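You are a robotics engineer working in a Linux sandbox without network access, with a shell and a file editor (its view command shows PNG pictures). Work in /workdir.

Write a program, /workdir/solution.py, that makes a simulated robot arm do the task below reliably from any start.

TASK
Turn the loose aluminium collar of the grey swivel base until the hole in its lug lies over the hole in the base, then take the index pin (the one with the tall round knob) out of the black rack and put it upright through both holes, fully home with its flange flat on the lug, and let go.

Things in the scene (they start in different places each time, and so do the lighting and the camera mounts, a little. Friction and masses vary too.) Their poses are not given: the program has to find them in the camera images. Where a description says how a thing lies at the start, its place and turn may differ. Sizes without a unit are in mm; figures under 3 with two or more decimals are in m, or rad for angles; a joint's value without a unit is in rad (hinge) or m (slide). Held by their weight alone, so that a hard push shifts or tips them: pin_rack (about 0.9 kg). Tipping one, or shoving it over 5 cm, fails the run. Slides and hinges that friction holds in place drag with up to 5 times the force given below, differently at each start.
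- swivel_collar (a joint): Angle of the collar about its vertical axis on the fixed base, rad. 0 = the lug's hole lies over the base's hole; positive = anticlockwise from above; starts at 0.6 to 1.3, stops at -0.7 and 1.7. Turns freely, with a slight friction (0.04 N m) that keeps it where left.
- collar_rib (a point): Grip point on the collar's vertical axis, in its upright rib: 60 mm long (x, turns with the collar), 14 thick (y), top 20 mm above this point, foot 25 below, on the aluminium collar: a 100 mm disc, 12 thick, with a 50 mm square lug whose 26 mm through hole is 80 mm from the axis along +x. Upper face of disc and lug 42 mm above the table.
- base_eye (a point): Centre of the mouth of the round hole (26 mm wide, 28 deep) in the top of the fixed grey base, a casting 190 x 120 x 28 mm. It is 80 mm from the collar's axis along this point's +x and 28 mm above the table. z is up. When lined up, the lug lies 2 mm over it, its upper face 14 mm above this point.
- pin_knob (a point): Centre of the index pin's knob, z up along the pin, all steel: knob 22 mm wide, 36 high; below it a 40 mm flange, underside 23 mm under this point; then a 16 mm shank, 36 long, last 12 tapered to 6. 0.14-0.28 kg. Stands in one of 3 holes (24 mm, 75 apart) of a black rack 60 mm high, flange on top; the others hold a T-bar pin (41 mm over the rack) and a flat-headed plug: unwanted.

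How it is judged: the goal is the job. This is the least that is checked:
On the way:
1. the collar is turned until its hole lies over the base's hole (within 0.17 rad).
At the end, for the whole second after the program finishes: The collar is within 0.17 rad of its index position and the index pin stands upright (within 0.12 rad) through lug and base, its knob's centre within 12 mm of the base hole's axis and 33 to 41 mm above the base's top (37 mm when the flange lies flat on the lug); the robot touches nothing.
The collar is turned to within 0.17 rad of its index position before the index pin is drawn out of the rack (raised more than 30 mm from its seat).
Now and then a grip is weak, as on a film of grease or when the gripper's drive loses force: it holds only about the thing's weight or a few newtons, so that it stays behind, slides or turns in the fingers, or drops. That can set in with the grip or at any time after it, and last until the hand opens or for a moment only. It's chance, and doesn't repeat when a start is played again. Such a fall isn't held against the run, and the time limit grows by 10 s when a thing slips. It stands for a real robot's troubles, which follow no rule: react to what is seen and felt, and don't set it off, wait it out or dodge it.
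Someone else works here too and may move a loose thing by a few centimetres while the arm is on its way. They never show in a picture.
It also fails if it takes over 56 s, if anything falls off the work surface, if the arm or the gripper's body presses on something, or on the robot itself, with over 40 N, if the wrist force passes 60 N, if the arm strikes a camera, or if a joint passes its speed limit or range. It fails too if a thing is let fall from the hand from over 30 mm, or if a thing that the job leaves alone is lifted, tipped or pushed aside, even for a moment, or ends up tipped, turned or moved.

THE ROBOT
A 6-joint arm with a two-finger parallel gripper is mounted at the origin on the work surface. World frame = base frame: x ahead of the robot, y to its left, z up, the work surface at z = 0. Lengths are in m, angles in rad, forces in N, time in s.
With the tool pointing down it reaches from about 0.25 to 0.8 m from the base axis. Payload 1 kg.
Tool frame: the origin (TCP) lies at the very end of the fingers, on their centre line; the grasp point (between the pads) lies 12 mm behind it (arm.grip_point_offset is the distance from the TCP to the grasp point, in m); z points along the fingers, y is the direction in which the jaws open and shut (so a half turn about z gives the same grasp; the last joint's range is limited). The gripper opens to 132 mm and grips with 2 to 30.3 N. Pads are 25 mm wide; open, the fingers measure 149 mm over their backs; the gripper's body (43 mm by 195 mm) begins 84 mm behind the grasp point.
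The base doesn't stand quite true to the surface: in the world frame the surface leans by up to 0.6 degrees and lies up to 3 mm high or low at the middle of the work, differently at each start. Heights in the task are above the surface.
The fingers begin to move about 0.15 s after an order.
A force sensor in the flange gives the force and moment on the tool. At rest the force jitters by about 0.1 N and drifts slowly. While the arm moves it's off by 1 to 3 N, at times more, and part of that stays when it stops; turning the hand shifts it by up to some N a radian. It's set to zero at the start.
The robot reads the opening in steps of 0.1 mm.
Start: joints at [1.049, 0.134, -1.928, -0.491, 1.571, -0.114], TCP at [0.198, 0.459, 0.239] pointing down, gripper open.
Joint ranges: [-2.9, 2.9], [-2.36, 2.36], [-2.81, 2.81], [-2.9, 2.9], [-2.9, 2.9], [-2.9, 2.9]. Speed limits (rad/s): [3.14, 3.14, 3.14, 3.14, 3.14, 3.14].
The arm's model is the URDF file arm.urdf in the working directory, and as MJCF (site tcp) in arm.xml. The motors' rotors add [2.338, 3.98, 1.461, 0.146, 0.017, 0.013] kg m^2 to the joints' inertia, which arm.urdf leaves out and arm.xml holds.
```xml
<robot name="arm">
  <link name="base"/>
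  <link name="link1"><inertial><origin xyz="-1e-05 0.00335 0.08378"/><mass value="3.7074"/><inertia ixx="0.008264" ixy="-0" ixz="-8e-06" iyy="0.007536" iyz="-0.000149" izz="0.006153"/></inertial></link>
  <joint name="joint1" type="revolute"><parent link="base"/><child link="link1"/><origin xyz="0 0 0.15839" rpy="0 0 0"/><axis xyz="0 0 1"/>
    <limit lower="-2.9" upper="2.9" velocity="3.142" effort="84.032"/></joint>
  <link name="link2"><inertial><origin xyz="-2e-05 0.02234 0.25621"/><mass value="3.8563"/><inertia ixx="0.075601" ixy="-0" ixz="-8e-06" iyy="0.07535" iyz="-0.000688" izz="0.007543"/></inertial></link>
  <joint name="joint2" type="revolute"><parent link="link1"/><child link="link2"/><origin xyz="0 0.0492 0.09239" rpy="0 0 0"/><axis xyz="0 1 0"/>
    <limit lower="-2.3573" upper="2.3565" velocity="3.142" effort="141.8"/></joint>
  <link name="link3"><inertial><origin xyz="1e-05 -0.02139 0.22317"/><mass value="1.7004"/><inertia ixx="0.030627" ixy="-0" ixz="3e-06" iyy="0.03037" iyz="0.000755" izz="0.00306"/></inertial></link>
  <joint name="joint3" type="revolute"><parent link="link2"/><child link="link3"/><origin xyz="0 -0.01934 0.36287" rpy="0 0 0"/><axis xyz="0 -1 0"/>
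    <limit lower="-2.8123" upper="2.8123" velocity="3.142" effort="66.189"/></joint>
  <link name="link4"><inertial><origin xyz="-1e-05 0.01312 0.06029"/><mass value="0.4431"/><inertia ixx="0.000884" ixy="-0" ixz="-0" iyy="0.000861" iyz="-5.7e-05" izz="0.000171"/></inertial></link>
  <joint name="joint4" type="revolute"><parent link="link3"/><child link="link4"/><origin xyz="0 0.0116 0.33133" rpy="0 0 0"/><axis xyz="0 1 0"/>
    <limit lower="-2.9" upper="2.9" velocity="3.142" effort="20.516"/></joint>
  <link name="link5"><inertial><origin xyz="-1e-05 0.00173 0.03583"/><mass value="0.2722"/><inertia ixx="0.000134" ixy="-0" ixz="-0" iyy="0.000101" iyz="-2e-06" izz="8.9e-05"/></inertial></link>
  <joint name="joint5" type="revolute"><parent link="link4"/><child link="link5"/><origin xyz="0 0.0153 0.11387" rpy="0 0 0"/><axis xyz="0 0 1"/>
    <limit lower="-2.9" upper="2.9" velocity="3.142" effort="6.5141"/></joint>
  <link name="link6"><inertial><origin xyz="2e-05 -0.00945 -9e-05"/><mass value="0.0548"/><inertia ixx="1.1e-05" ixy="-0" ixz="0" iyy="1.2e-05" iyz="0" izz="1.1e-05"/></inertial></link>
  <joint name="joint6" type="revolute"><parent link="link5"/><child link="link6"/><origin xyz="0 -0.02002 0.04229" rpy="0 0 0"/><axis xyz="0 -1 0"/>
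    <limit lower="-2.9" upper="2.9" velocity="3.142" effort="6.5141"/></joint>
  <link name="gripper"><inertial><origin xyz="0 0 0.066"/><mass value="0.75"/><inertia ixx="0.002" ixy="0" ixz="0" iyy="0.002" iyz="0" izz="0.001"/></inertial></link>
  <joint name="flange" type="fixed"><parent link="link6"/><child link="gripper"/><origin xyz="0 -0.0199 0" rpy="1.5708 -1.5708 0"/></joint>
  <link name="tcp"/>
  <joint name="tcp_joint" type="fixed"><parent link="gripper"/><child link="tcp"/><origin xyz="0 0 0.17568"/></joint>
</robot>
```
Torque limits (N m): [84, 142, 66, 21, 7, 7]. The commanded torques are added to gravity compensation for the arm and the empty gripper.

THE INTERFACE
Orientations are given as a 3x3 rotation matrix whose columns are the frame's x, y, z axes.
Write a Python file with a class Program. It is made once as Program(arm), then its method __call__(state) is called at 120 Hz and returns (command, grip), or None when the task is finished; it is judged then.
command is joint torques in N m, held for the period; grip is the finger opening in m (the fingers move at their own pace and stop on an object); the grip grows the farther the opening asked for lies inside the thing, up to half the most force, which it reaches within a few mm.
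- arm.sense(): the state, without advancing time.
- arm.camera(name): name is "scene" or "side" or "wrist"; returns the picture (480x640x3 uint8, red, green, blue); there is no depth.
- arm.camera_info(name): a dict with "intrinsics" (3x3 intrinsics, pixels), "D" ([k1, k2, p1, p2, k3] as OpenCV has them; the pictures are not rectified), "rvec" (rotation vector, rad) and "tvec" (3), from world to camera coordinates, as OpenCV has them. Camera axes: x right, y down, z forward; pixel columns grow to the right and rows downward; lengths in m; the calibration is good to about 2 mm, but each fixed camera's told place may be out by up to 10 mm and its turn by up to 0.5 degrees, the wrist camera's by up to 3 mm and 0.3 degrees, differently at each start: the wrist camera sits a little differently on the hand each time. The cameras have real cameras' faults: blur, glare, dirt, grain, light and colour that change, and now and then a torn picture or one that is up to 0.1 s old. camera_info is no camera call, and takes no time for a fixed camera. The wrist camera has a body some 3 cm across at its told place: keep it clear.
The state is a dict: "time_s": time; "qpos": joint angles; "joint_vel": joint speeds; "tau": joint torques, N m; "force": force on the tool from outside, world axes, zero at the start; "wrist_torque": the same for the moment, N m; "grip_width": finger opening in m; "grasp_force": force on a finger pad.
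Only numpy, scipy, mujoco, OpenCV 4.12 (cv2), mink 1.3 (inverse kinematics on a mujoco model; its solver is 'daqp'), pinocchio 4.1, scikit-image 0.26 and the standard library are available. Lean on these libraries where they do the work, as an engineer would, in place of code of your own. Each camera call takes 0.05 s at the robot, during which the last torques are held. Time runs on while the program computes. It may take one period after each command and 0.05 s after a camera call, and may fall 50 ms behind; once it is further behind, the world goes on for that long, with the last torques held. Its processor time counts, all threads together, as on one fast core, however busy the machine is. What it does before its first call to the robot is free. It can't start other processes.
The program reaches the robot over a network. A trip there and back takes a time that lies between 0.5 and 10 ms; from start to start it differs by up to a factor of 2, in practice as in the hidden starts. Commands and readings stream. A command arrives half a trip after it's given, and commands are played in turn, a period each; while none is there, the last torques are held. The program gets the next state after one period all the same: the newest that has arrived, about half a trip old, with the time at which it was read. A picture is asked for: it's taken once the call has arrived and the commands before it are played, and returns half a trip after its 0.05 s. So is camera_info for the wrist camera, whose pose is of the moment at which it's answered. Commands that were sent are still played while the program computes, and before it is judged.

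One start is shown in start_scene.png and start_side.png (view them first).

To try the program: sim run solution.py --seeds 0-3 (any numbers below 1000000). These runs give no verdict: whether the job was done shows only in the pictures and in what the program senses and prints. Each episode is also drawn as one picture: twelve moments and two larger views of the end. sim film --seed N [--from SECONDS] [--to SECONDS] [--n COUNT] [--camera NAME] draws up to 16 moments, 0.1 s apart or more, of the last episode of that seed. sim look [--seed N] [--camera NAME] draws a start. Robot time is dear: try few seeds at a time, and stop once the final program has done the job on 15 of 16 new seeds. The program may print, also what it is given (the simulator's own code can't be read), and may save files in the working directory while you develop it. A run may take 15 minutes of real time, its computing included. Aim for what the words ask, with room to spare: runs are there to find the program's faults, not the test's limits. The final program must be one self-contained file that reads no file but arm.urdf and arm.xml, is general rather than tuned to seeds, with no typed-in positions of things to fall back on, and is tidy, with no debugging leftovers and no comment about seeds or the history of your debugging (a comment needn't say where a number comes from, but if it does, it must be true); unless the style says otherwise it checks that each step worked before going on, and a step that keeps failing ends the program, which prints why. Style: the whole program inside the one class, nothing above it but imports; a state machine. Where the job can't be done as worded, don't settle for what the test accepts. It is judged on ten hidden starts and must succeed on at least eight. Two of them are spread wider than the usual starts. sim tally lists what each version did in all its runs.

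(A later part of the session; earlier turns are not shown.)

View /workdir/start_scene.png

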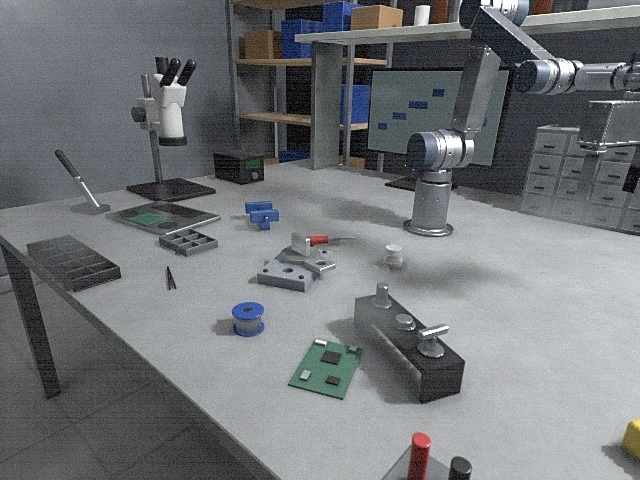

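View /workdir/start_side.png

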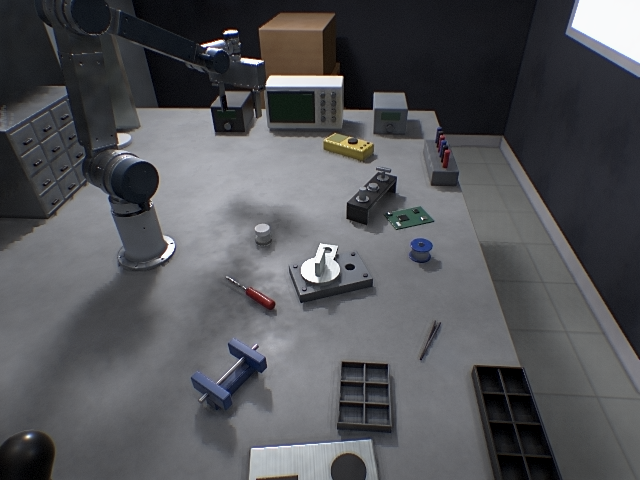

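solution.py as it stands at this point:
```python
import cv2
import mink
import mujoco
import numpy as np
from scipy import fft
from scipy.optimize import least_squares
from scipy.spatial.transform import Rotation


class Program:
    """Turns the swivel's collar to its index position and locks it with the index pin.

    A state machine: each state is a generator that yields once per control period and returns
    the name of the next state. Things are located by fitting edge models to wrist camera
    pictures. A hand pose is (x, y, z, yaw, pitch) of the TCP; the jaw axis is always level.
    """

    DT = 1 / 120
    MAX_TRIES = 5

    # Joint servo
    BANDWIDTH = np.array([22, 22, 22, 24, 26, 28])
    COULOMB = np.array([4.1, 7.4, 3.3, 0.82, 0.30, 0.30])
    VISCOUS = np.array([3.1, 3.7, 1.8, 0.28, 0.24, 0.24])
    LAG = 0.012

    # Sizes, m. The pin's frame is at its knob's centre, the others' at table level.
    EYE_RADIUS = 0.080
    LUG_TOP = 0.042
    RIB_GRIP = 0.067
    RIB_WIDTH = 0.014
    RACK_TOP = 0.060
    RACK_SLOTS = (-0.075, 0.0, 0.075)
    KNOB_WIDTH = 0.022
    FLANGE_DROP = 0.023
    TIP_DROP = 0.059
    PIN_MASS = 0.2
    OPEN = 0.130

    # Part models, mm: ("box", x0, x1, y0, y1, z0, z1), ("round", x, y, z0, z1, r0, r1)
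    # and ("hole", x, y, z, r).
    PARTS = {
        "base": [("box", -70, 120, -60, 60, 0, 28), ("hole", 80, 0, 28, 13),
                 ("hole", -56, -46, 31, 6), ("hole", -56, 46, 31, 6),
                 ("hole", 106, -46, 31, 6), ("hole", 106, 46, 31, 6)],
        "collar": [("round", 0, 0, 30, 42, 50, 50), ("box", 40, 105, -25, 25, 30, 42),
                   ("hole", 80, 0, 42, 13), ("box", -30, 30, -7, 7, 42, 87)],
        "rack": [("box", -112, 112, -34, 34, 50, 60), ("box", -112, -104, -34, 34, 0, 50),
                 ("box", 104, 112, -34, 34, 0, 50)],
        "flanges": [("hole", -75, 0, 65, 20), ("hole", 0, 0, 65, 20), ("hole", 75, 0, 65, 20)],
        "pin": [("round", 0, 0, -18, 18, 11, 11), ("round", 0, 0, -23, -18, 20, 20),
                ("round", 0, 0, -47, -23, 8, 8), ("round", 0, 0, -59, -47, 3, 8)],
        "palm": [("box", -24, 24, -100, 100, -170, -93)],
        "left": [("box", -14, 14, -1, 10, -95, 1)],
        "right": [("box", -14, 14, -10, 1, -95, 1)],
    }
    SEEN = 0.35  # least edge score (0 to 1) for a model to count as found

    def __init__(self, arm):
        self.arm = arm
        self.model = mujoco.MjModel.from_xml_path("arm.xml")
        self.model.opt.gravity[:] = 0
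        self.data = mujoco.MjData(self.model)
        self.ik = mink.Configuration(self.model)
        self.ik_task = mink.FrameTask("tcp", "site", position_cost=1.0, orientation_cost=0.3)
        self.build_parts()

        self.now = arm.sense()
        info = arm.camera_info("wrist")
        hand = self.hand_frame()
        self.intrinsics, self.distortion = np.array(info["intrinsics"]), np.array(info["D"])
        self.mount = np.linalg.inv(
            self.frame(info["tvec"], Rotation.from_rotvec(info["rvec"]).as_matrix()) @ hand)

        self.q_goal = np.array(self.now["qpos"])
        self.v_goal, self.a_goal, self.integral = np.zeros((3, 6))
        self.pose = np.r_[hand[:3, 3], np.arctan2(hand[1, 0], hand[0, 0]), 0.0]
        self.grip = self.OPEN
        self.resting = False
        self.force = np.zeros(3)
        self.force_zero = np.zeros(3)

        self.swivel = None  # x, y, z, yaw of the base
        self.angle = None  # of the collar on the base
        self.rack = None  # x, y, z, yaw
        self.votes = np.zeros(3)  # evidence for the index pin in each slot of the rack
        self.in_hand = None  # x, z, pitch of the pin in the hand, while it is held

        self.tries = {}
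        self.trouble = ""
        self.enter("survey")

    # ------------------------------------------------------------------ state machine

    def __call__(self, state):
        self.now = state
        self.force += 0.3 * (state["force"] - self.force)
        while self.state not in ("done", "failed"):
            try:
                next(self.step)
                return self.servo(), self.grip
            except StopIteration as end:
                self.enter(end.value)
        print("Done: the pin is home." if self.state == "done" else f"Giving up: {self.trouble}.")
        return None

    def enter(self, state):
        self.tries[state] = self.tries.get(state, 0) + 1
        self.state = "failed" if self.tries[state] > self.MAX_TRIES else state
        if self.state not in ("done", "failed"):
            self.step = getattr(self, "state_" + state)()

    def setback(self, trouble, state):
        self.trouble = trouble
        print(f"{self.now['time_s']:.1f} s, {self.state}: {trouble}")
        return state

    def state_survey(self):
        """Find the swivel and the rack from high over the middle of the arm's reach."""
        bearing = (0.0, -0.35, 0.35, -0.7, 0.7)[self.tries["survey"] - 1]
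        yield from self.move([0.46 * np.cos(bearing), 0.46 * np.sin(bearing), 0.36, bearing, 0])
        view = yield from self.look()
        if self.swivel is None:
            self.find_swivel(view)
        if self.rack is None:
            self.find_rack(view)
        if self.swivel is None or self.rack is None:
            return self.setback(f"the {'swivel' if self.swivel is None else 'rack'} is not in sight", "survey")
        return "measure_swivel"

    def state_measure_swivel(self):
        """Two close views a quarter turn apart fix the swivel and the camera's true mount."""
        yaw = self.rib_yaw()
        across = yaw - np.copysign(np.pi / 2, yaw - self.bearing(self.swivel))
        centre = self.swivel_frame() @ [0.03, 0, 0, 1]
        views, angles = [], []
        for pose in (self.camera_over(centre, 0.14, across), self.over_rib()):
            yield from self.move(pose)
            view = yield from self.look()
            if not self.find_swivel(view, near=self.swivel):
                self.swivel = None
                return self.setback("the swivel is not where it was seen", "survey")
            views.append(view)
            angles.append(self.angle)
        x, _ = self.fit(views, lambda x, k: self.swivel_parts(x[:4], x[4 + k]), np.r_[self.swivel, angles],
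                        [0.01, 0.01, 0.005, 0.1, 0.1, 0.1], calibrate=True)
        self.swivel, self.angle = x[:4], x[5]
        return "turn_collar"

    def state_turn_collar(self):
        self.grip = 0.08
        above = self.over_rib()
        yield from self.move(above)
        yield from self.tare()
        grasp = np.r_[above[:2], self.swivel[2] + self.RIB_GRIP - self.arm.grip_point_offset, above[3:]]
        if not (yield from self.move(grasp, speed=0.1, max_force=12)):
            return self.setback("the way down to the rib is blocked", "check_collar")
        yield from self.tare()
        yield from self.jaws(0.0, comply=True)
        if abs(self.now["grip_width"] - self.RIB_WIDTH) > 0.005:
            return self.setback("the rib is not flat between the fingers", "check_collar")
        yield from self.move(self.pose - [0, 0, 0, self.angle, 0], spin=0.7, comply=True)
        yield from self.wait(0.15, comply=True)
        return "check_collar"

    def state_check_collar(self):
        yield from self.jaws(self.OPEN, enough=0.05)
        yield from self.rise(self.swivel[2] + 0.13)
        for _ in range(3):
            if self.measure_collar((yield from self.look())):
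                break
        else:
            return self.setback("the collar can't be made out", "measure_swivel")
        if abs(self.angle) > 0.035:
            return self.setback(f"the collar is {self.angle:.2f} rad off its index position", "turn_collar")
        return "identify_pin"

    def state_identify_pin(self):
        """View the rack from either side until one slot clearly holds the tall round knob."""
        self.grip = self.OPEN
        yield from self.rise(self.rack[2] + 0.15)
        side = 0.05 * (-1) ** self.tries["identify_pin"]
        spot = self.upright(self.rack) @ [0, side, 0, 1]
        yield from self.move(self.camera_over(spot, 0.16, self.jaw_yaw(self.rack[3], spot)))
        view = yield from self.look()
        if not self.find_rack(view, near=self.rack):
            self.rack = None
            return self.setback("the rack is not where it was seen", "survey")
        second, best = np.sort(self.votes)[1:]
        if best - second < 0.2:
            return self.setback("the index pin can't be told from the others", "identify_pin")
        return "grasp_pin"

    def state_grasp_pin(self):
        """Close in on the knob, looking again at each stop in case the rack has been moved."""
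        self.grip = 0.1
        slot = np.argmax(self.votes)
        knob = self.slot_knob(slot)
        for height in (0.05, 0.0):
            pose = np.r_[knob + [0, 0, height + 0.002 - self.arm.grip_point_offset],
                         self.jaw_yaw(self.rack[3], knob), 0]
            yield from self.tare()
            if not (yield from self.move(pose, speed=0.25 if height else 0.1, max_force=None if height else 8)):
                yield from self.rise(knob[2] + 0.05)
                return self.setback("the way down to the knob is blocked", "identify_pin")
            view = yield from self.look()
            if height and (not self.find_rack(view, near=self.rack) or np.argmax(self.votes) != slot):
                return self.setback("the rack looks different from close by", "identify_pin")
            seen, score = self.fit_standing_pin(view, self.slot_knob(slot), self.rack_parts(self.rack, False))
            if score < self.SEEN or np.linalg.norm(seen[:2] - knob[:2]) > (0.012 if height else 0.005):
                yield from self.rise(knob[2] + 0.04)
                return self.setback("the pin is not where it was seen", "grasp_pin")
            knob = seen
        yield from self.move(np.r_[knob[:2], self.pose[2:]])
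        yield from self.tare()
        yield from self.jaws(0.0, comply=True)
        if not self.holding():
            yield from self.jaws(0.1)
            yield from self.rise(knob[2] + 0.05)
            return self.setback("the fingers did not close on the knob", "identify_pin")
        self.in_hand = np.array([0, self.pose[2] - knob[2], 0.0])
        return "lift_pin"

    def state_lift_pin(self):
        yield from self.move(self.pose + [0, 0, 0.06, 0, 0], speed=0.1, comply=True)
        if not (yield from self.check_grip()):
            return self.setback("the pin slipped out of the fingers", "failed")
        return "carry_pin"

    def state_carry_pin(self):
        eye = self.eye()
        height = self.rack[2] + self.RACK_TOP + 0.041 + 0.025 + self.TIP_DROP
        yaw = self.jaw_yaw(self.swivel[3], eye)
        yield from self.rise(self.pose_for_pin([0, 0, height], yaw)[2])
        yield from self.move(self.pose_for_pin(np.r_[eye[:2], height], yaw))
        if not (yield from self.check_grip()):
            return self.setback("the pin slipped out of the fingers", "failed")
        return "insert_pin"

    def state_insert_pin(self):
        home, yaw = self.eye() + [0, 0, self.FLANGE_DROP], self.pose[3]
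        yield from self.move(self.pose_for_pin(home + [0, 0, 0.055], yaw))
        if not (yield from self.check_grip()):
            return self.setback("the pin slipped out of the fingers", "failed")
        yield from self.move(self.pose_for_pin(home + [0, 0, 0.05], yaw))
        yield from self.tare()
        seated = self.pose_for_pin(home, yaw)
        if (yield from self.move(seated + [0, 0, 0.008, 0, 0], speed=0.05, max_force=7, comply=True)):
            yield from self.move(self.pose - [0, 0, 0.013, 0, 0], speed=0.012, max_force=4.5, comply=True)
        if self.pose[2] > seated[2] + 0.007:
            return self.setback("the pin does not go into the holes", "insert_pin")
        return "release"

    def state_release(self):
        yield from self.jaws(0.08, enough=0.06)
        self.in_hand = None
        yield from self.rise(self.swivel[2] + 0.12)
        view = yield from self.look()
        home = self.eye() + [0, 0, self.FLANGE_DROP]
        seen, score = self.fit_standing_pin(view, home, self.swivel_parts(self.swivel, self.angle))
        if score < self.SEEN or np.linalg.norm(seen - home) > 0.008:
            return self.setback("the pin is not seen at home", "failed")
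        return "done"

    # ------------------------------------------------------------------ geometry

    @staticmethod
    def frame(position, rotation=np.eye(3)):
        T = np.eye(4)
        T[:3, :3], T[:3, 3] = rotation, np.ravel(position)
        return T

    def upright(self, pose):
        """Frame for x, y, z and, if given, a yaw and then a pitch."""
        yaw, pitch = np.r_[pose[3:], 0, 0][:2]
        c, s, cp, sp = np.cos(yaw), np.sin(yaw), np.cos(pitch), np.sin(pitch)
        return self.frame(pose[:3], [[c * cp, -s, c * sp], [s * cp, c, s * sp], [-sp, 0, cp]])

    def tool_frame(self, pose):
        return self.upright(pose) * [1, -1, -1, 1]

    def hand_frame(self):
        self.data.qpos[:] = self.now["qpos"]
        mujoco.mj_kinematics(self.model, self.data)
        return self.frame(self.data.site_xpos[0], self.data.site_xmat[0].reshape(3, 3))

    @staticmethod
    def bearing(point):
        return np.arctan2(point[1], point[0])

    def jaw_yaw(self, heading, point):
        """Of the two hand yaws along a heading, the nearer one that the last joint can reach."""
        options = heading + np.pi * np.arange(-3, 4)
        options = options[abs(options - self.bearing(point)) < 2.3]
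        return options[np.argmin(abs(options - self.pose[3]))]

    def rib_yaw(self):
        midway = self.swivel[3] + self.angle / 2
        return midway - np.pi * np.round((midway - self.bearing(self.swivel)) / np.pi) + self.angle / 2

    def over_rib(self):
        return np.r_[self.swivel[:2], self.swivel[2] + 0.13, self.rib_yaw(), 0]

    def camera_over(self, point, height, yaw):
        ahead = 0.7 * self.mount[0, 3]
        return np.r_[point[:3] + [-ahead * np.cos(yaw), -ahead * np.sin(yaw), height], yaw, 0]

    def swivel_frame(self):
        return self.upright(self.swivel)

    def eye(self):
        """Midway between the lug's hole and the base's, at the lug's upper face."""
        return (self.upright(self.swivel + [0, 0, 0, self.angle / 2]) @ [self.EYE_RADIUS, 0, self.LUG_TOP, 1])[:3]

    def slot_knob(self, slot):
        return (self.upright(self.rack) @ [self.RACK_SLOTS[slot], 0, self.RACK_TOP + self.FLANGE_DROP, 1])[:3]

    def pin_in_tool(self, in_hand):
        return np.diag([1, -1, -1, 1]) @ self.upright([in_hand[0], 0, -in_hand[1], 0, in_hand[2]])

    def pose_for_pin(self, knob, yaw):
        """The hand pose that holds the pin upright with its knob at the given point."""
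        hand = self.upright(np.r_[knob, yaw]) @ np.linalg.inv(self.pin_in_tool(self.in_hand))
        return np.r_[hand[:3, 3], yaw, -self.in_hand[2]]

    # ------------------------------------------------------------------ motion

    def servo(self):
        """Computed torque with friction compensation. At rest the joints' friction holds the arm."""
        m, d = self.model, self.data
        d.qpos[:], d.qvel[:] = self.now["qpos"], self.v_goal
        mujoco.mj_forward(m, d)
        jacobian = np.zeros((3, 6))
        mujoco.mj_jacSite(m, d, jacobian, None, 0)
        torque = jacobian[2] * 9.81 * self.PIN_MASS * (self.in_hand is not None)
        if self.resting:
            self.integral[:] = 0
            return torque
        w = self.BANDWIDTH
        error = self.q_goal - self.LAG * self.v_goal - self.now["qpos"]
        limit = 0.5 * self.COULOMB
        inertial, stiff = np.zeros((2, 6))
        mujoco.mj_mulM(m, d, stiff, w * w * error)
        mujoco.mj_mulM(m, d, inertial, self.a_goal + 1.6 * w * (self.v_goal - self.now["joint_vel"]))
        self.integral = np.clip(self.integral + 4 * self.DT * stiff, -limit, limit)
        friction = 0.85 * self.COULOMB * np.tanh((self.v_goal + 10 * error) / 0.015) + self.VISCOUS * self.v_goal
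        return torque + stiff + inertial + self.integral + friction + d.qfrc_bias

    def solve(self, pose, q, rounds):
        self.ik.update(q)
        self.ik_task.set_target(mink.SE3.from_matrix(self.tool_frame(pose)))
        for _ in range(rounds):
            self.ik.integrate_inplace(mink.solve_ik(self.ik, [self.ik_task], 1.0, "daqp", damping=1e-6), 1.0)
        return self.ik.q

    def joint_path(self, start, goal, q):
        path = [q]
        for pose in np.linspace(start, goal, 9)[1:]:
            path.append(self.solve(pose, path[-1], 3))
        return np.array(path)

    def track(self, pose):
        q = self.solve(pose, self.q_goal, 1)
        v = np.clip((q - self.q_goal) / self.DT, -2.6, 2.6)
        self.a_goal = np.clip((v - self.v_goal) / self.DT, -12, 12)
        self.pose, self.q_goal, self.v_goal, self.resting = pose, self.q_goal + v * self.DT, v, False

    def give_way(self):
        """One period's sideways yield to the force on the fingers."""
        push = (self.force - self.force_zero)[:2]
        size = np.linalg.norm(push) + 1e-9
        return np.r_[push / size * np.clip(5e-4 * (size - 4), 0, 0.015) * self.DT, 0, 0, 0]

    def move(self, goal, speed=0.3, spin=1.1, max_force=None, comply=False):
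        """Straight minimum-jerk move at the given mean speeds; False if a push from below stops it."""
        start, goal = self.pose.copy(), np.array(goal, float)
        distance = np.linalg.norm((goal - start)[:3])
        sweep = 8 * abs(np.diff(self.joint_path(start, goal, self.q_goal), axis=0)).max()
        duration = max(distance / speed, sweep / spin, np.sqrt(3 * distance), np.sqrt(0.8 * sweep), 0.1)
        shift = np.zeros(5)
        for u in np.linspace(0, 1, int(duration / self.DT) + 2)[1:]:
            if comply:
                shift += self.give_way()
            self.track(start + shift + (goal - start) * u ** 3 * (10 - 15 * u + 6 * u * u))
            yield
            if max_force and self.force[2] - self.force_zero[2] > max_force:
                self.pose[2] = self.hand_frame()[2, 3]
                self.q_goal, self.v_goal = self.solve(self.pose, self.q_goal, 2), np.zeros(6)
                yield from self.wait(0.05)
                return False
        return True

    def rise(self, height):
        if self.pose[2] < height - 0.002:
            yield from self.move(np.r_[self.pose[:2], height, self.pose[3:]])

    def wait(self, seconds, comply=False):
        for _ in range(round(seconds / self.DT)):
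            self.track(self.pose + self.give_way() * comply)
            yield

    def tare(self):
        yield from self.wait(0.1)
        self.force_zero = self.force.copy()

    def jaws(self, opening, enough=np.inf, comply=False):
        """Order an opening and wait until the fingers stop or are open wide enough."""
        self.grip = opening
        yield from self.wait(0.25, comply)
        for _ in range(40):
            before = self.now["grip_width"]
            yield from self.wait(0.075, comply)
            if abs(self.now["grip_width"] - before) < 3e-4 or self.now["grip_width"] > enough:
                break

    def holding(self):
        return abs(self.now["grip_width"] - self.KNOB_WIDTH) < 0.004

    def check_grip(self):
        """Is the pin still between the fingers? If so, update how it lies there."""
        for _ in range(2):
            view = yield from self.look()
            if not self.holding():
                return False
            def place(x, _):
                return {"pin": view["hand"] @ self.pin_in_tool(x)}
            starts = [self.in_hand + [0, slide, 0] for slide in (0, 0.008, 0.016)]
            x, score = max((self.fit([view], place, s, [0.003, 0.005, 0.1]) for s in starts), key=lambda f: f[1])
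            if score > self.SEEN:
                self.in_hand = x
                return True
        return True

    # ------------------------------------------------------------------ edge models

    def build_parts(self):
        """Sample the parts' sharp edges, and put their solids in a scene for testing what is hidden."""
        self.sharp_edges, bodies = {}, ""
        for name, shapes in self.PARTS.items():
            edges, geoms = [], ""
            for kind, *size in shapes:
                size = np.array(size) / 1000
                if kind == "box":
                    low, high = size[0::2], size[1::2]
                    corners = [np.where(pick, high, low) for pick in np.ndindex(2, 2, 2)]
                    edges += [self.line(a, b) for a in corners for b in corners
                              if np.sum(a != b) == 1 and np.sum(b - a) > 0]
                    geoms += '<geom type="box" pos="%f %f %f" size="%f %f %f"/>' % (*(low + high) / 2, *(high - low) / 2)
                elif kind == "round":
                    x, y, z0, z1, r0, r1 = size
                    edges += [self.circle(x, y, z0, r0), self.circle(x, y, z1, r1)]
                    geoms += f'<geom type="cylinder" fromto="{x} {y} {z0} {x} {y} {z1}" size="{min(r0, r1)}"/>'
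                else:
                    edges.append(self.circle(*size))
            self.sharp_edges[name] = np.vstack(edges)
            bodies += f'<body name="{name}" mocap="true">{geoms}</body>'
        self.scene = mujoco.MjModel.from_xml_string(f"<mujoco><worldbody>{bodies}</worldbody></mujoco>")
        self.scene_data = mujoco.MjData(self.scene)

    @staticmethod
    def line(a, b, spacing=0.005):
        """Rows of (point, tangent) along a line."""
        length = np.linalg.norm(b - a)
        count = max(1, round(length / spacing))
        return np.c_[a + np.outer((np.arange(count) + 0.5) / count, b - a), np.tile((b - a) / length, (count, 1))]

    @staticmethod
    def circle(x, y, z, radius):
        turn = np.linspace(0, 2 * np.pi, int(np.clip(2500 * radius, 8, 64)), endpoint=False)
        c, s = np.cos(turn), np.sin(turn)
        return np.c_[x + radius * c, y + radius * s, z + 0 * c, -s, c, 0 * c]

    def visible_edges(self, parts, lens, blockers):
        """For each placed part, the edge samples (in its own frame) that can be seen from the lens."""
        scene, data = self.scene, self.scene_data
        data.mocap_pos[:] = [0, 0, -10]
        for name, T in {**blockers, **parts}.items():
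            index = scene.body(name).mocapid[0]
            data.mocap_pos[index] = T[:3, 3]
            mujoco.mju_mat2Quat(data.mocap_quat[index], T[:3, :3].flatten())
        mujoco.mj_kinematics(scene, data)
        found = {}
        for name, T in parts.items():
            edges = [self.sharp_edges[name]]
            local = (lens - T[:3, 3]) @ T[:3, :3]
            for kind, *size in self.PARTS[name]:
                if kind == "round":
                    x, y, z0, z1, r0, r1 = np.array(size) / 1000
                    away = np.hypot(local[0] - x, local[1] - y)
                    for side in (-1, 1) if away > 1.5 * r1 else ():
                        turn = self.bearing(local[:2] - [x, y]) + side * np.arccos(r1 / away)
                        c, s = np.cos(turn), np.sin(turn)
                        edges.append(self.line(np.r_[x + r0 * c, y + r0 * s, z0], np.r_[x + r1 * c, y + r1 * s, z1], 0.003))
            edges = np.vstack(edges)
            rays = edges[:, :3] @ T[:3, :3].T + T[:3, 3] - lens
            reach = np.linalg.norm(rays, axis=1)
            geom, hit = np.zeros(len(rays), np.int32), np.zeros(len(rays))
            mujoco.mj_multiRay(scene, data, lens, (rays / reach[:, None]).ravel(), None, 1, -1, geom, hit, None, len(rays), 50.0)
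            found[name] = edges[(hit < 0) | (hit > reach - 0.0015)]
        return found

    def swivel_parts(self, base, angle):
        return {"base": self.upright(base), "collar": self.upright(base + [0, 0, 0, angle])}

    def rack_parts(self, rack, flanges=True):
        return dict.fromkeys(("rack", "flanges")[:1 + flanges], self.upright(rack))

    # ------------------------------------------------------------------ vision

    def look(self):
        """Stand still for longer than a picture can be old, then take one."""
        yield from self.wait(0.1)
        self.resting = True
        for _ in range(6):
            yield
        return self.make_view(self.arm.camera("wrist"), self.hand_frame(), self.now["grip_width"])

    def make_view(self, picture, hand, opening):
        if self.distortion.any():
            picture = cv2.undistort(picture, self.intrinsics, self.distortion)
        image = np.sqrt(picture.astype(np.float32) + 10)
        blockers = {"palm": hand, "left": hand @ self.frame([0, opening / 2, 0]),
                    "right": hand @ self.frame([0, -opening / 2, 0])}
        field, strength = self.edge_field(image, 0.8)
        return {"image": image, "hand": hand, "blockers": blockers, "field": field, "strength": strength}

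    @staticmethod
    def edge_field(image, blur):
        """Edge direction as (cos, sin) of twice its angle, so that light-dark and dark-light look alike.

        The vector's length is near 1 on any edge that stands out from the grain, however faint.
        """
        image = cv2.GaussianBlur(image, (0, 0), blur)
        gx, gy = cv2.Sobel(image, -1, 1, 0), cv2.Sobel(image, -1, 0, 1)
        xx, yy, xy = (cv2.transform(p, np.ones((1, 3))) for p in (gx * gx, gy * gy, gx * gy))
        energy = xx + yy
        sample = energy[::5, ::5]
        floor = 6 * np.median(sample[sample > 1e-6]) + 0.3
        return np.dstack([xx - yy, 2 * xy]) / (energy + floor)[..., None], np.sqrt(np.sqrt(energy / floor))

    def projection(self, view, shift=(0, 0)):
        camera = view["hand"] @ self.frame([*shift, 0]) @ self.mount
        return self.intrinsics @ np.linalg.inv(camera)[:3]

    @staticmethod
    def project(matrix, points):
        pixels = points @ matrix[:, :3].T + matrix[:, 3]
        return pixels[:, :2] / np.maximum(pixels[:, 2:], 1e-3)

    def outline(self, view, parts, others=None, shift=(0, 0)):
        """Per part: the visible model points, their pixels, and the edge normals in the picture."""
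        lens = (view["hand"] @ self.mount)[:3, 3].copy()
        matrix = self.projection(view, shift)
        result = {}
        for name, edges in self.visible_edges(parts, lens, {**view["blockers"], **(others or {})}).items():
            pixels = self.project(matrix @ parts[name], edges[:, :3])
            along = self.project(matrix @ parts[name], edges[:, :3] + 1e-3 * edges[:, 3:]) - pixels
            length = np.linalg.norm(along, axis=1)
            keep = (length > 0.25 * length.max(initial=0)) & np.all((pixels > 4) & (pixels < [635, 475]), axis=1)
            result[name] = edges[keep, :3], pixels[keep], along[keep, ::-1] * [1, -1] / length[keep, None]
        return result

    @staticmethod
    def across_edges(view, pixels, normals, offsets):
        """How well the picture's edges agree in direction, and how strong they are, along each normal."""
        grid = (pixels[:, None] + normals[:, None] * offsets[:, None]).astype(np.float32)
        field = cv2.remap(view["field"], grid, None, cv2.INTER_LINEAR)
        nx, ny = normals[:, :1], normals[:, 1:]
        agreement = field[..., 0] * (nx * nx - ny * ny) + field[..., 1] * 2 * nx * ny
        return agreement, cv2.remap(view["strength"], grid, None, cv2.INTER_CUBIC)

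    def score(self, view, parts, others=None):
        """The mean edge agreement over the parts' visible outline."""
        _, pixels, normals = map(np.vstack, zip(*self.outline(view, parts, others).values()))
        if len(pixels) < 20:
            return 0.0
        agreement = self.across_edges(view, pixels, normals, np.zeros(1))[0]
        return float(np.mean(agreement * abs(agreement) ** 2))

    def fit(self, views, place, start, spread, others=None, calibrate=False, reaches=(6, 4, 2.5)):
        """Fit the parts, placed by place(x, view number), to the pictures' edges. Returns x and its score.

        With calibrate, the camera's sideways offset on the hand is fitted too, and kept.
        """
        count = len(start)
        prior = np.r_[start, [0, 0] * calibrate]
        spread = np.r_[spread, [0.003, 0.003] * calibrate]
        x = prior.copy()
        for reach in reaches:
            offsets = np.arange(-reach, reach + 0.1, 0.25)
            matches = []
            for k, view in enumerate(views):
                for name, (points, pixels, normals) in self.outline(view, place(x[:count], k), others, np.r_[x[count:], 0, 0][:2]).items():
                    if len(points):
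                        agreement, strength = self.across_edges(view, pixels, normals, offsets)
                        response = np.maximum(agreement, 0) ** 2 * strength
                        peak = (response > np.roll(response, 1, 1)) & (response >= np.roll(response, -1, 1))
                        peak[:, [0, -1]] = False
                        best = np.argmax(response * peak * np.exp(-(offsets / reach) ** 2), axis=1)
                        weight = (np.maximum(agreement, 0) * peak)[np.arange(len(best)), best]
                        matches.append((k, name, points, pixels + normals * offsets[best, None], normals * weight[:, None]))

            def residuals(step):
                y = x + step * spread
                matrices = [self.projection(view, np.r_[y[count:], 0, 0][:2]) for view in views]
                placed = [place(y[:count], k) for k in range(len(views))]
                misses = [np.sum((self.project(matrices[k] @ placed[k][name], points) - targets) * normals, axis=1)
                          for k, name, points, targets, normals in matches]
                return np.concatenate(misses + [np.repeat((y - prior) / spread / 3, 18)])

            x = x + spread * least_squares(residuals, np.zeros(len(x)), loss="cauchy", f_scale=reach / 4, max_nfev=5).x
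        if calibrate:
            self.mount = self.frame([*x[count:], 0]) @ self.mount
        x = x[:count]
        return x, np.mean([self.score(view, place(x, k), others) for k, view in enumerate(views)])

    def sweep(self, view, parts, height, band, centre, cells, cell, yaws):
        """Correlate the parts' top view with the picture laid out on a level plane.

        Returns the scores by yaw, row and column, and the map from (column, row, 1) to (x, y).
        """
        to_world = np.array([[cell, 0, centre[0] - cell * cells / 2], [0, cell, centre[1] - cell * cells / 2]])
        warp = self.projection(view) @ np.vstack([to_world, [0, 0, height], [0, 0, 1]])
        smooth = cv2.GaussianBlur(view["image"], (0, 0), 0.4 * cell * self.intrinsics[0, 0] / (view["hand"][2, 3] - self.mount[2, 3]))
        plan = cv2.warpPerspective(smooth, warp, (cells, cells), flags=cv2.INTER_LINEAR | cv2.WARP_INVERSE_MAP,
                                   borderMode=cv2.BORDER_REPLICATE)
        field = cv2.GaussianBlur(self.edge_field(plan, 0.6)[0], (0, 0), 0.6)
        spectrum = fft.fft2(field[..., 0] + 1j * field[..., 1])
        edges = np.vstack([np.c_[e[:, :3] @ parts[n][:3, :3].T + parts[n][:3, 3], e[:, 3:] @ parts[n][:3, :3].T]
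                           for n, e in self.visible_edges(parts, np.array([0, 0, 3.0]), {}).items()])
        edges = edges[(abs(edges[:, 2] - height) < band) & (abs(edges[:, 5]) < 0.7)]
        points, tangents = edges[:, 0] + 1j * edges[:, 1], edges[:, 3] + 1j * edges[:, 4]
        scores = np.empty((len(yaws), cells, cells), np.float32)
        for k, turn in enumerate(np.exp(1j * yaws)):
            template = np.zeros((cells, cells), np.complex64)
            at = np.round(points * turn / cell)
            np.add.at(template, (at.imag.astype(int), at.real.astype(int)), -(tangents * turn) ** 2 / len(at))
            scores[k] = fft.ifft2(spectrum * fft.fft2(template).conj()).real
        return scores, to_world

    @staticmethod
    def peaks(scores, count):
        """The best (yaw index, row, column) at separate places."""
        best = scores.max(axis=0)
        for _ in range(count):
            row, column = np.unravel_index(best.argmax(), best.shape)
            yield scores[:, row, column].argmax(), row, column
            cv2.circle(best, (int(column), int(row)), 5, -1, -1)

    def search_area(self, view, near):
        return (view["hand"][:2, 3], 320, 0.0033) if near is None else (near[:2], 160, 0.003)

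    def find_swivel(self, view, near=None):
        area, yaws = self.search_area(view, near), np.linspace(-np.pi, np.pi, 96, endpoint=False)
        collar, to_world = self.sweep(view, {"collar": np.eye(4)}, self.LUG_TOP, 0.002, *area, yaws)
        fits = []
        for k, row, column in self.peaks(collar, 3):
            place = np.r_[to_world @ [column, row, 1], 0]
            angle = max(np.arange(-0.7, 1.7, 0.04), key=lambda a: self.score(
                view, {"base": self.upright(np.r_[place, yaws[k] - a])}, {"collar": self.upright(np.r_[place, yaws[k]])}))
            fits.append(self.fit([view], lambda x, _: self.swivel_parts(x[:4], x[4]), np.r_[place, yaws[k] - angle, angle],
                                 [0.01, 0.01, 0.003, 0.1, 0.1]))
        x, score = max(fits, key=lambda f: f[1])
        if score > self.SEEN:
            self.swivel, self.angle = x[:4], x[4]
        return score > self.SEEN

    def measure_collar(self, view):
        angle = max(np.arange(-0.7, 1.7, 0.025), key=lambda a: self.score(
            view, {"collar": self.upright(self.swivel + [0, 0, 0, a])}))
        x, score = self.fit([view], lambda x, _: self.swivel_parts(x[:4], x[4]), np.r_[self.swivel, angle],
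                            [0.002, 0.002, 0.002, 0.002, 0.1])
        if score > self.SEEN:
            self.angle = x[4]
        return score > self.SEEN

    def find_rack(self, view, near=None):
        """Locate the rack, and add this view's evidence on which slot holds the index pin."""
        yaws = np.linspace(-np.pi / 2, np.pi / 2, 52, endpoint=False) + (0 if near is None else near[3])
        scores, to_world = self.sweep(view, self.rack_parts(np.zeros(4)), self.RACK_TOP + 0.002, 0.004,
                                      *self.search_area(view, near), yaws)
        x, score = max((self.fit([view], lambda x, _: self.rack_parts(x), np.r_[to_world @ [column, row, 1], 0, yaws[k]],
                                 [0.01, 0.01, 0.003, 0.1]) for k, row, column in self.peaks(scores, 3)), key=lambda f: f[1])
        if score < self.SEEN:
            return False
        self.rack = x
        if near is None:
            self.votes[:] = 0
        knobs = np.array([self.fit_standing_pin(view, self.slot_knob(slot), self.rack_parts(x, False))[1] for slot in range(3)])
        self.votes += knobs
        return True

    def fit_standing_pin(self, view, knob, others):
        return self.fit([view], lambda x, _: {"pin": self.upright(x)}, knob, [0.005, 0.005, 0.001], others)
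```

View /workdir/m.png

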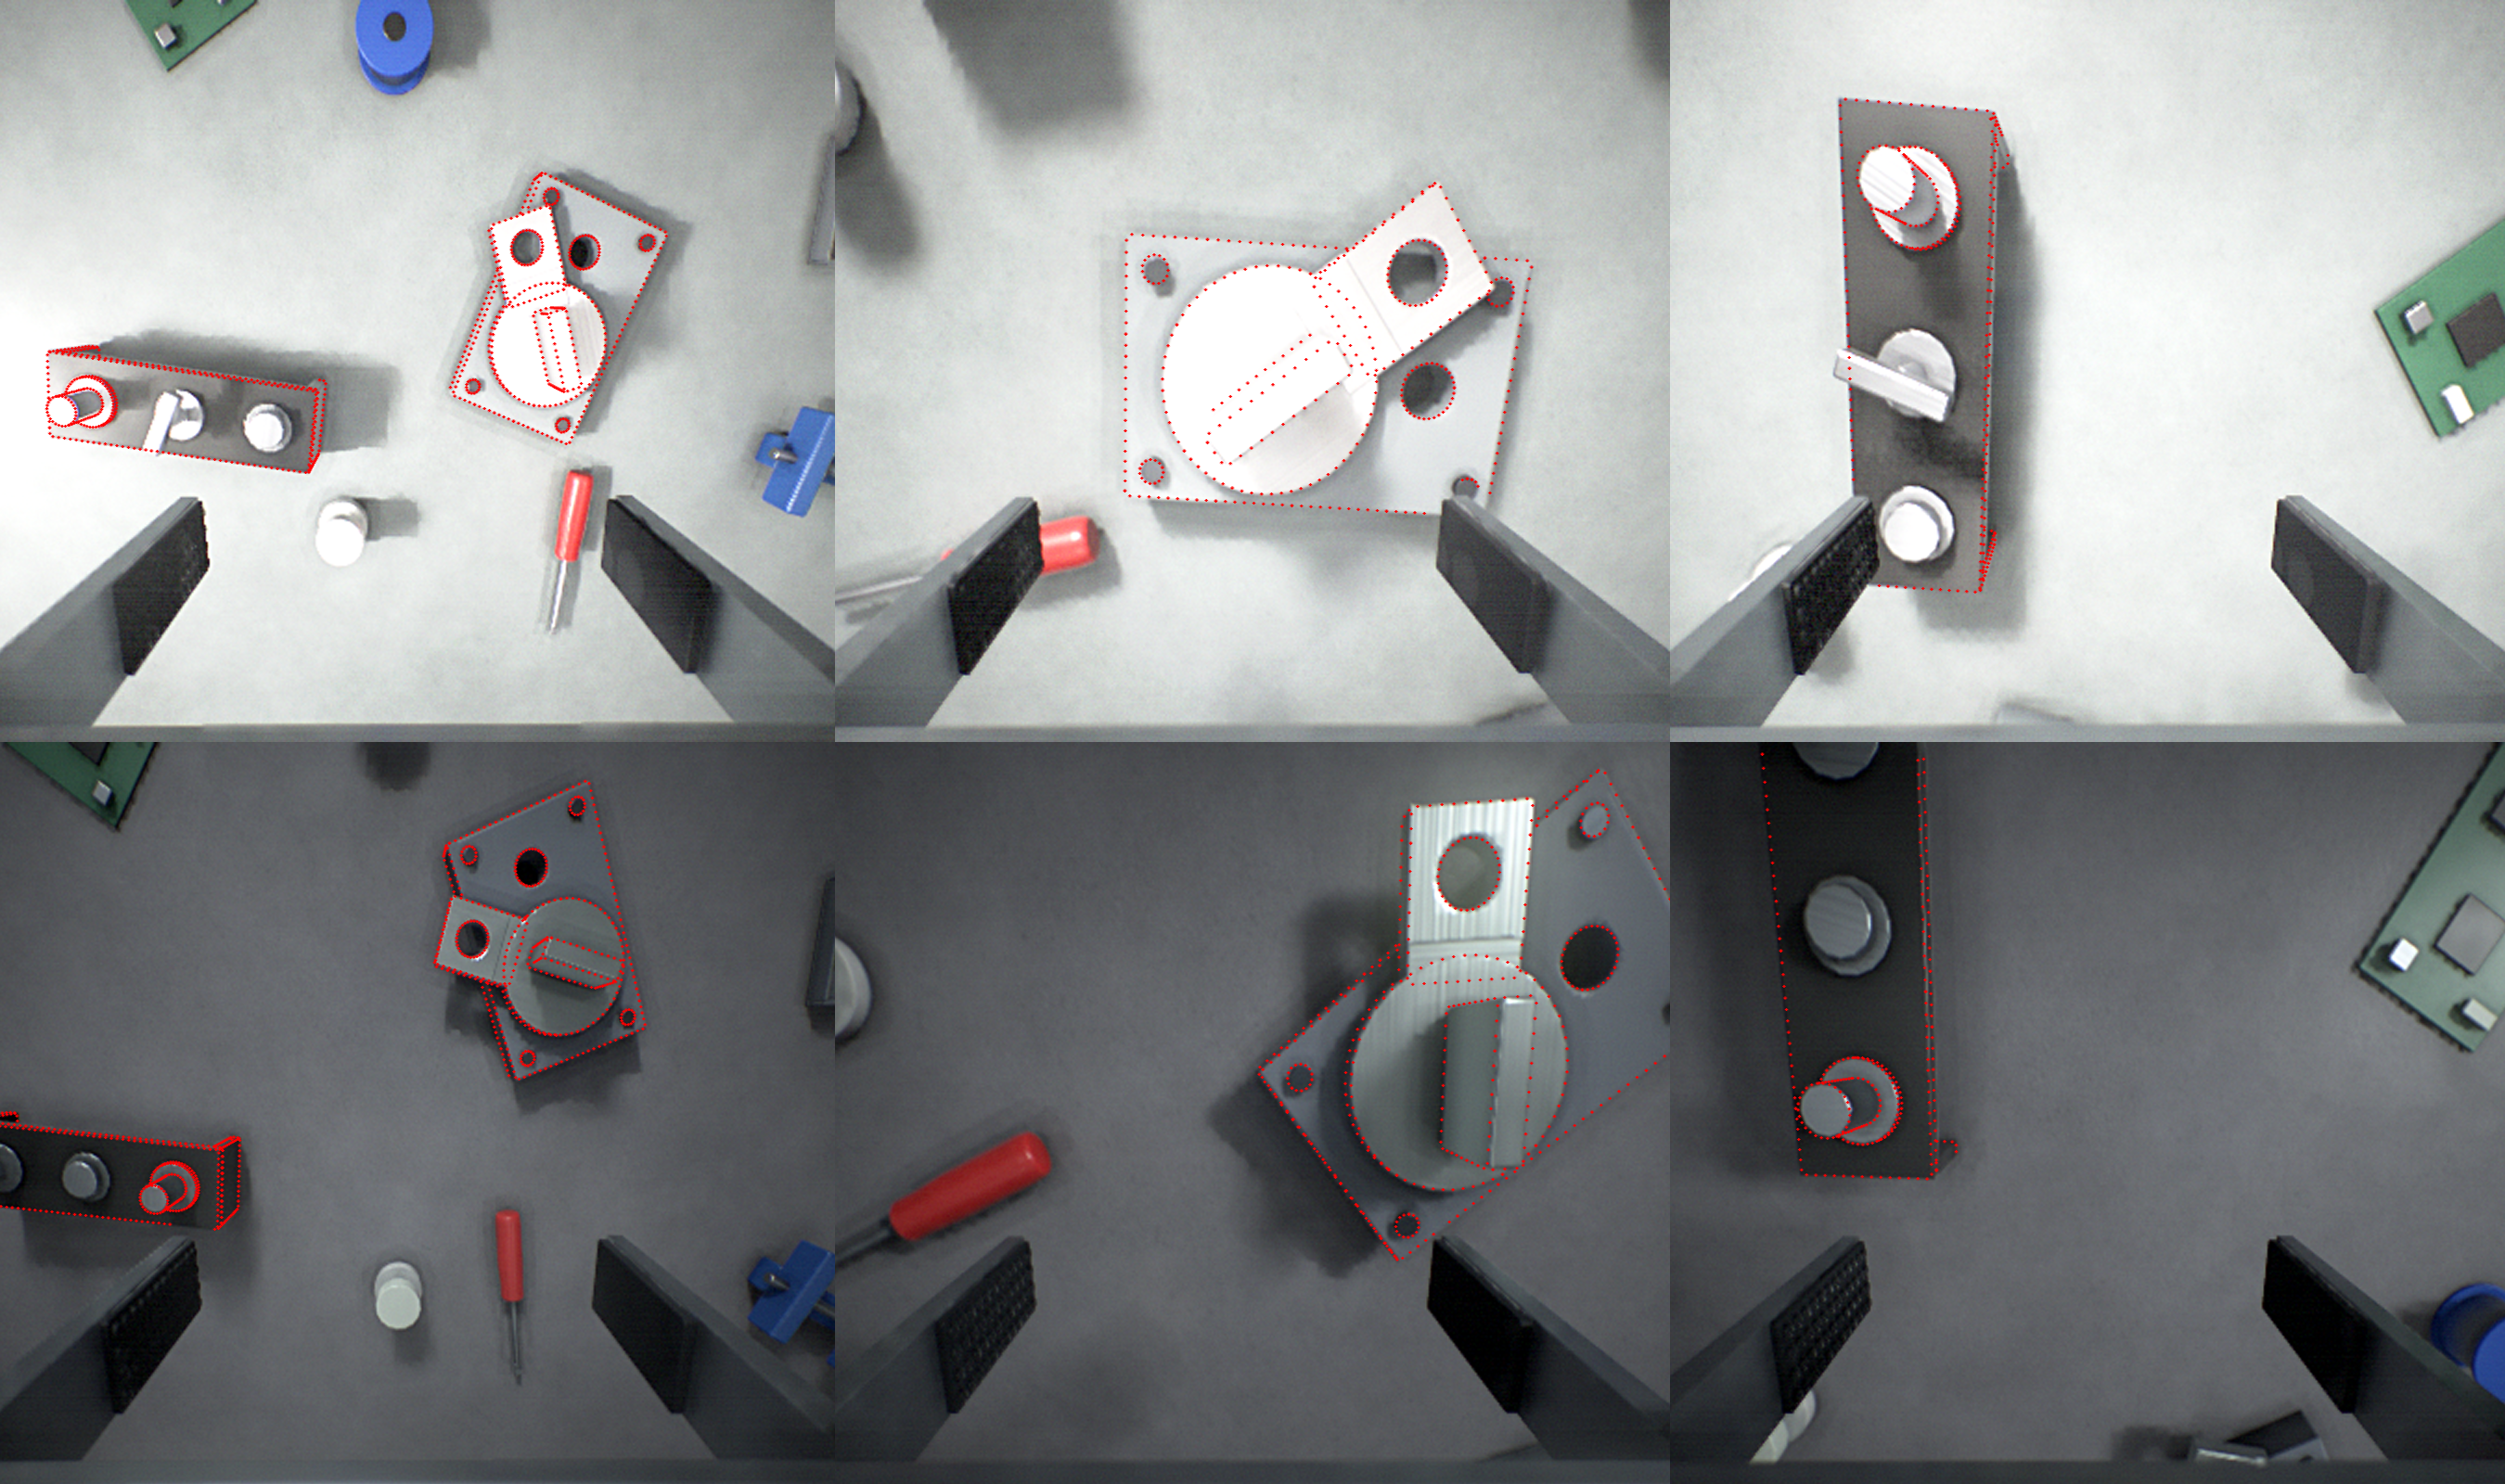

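```bash
cd /workdir; sed -i 's/("box", 40, 105, -25, 25, 30, 42)/("box", 55, 105, -25, 25, 30, 42)/' solution.py
cat > dev/hook.py <<'E'

import pickle, time, os
np.set_printoptions(precision=4,suppress=True,linewidth=170)
Base=Program
class Program(Base):
    TAG='run'
    def __init__(s,arm):
        s.log=[]; s.pics=[]; s.fits=[]; s.states=[]; super().__init__(arm)
    def enter(s,st):
        super().enter(st); s.states.append((s.now['time_s'],s.state))
        print(f"[{s.now['time_s']:.1f}] {s.state} ang={None if s.angle is None else round(s.angle,3)} votes={s.votes.round(2)} hand={s.in_hand} z={s.pose[2]:.4f} w={s.now['grip_width']:.4f}") if s.VERB else None
    VERB=True
    def make_view(s,pic,hand,op):
        s.pics.append(dict(pic=pic,hand=hand,op=op,t=s.now['time_s'],state=s.state,mount=s.mount.copy(),swivel=s.swivel,angle=s.angle,rack=s.rack,in_hand=s.in_hand,fits=[]))
        return super().make_view(pic,hand,op)
    def fit(s,views,place,start,spread,others=None,**k):
        x,sc=super().fit(views,place,start,spread,others,**k)
        s.pics[-1]['fits'].append((place(x,len(views)-1),others,x,sc)); return x,sc
    def __call__(s,st):
        r=super().__call__(st)
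        if r is None:
            print('t=%.1f'%st['time_s'],'mount',s.mount[:3,3],'sw',s.swivel,'ang',s.angle,'rack',s.rack,'votes',s.votes)
            pickle.dump(dict(pics=s.pics,log=np.array(s.log),states=s.states,K=s.intrinsics),open('data/%s_%.4f.pkl'%(s.TAG,s.log[0][1]*0+abs(s.pics[0]['pic'].mean())),'wb'))
            print('file %s_%.4f'%(s.TAG,s.pics[0]['pic'].mean()))
        else:
            h=s.hand_frame(); s.log.append(np.r_[st['time_s'],s.q_goal-s.LAG*s.v_goal-st['qpos'],st['joint_vel'],st['force']-s.force_zero,h[:3,3],s.pose,st['grip_width'],st['grasp_force'],st['force']])
        return r
E
cat > dev/go.sh <<'E'
#!/bin/bash
# go.sh tag seeds [extra hook]
cd /workdir; cat solution.py dev/hook.py $3 > dev/run.py; echo "Program.TAG='$1'" >> dev/run.py; sim run dev/run.py --seeds $2
E
chmod +x dev/go.sh; dev/go.sh r1 2-3
```

```text
seed 2: ran (22.2 s, 0.47 s of it while the program computed)
  peaks (forces smoothed over 0.04 s; joint_speed as a share of its limit): {'wrist_N': 6.7, 'joint_speed': 0.65}
  printed:
    [0.0] survey ang=None votes=[0. 0. 0.] hand=None z=0.2376 w=0.1318
    [2.0] measure_swivel ang=0.957 votes=[0.34 0.72 0.47] hand=None z=0.3600 w=0.1300
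    [5.1] turn_collar ang=0.96 votes=[0.34 0.72 0.47] hand=None z=0.1270 w=0.1300
    [8.3] check_collar ang=0.96 votes=[0.34 0.72 0.47] hand=None z=0.0534 w=0.0140
    [9.4] identify_pin ang=-0.002 votes=[0.34 0.72 0.47] hand=None z=0.1279 w=0.1300
    [11.6] grasp_pin ang=-0.002 votes=[0.61 1.39 0.96] hand=None z=0.1620 w=0.1300
    [14.1] lift_pin ang=-0.002 votes=[1.1  2.13 1.66] hand=[ 0.     -0.0079  0.    ] z=0.0750 w=0.0216
    [14.8] carry_pin ang=-0.002 votes=[1.1  2.13 1.66] hand=[-0.0011 -0.0063  0.0004] z=0.1350 w=0.0216
    [17.0] insert_pin ang=-0.002 votes=[1.1  2.13 1.66] hand=[-0.0022 -0.0026 -0.0212] z=0.1813 w=0.0216
    [19.9] release ang=-0.002 votes=[1.1  2.13 1.66] hand=[-0.0026 -0.002  -0.0251] z=0.0558 w=0.0216
    20.9 s, release: the pin is not seen at home
    [20.9] failed ang=-0.002 votes=[1.1  2.13 1.66] hand=None z=0.1179 w=0.0800
    Giving up: the pin is not seen at home.
    t=20.9 mount [ 0.0699 -0.0031 -0.1568] sw [ 0.5056 -0.1064 -0.0021 -0.3277] ang -0.0015505639457005609 rack [ 0.6206  0.2155  0.0026 -1.506 ] votes [1.0983 2.1345 1.665 ]
    file r1_109.4091
seed 3: ran (22.53 s, 0.52 s of it while the program computed)
  peaks (forces smoothed over 0.04 s; joint_speed as a share of its limit): {'wrist_N': 13.71, 'joint_speed': 0.65}
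  printed:
    [0.0] survey ang=None votes=[0. 0. 0.] hand=None z=0.2376 w=0.1318
    [2.0] measure_swivel ang=1.288 votes=[0.73 0.43 0.33] hand=None z=0.3600 w=0.1300
    [5.2] turn_collar ang=1.292 votes=[0.73 0.43 0.33] hand=None z=0.1267 w=0.1300
    [9.0] check_collar ang=1.292 votes=[0.73 0.43 0.33] hand=None z=0.0539 w=0.0140
    [10.0] identify_pin ang=0.004 votes=[0.73 0.43 0.33] hand=None z=0.1284 w=0.1300
    [12.0] grasp_pin ang=0.004 votes=[1.44 1.09 0.59] hand=None z=0.1625 w=0.1300
    [14.5] lift_pin ang=0.004 votes=[2.22 1.79 0.93] hand=[ 0.     -0.0075  0.    ] z=0.0733 w=0.0216
    [15.2] carry_pin ang=0.004 votes=[2.22 1.79 0.93] hand=[-0.0014 -0.0044 -0.001 ] z=0.1333 w=0.0216
    [17.3] insert_pin ang=0.004 votes=[2.22 1.79 0.93] hand=[-0.0024 -0.003  -0.0213] z=0.1816 w=0.0216
    [20.2] release ang=0.004 votes=[2.22 1.79 0.93] hand=[-0.0024 -0.0027 -0.0416] z=0.0556 w=0.0216
    [21.2] done ang=0.004 votes=[2.22 1.79 0.93] hand=None z=0.1184 w=0.0800
    Done: the pin is home.
    t=21.2 mount [ 0.0679 -0.0028 -0.1568] sw [ 0.4824 -0.1996 -0.0016  0.0628] ang 0.00409554292189201 rack [0.4382 0.3156 0.001  1.4126] votes [2.2227 1.7859 0.9291]
    file r1_83.9509
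seed 2 drawn, picture: /workdir/pics/film_6_2.png
seed 3 drawn, picture: /workdir/pics/film_6_3.png
2 run
```

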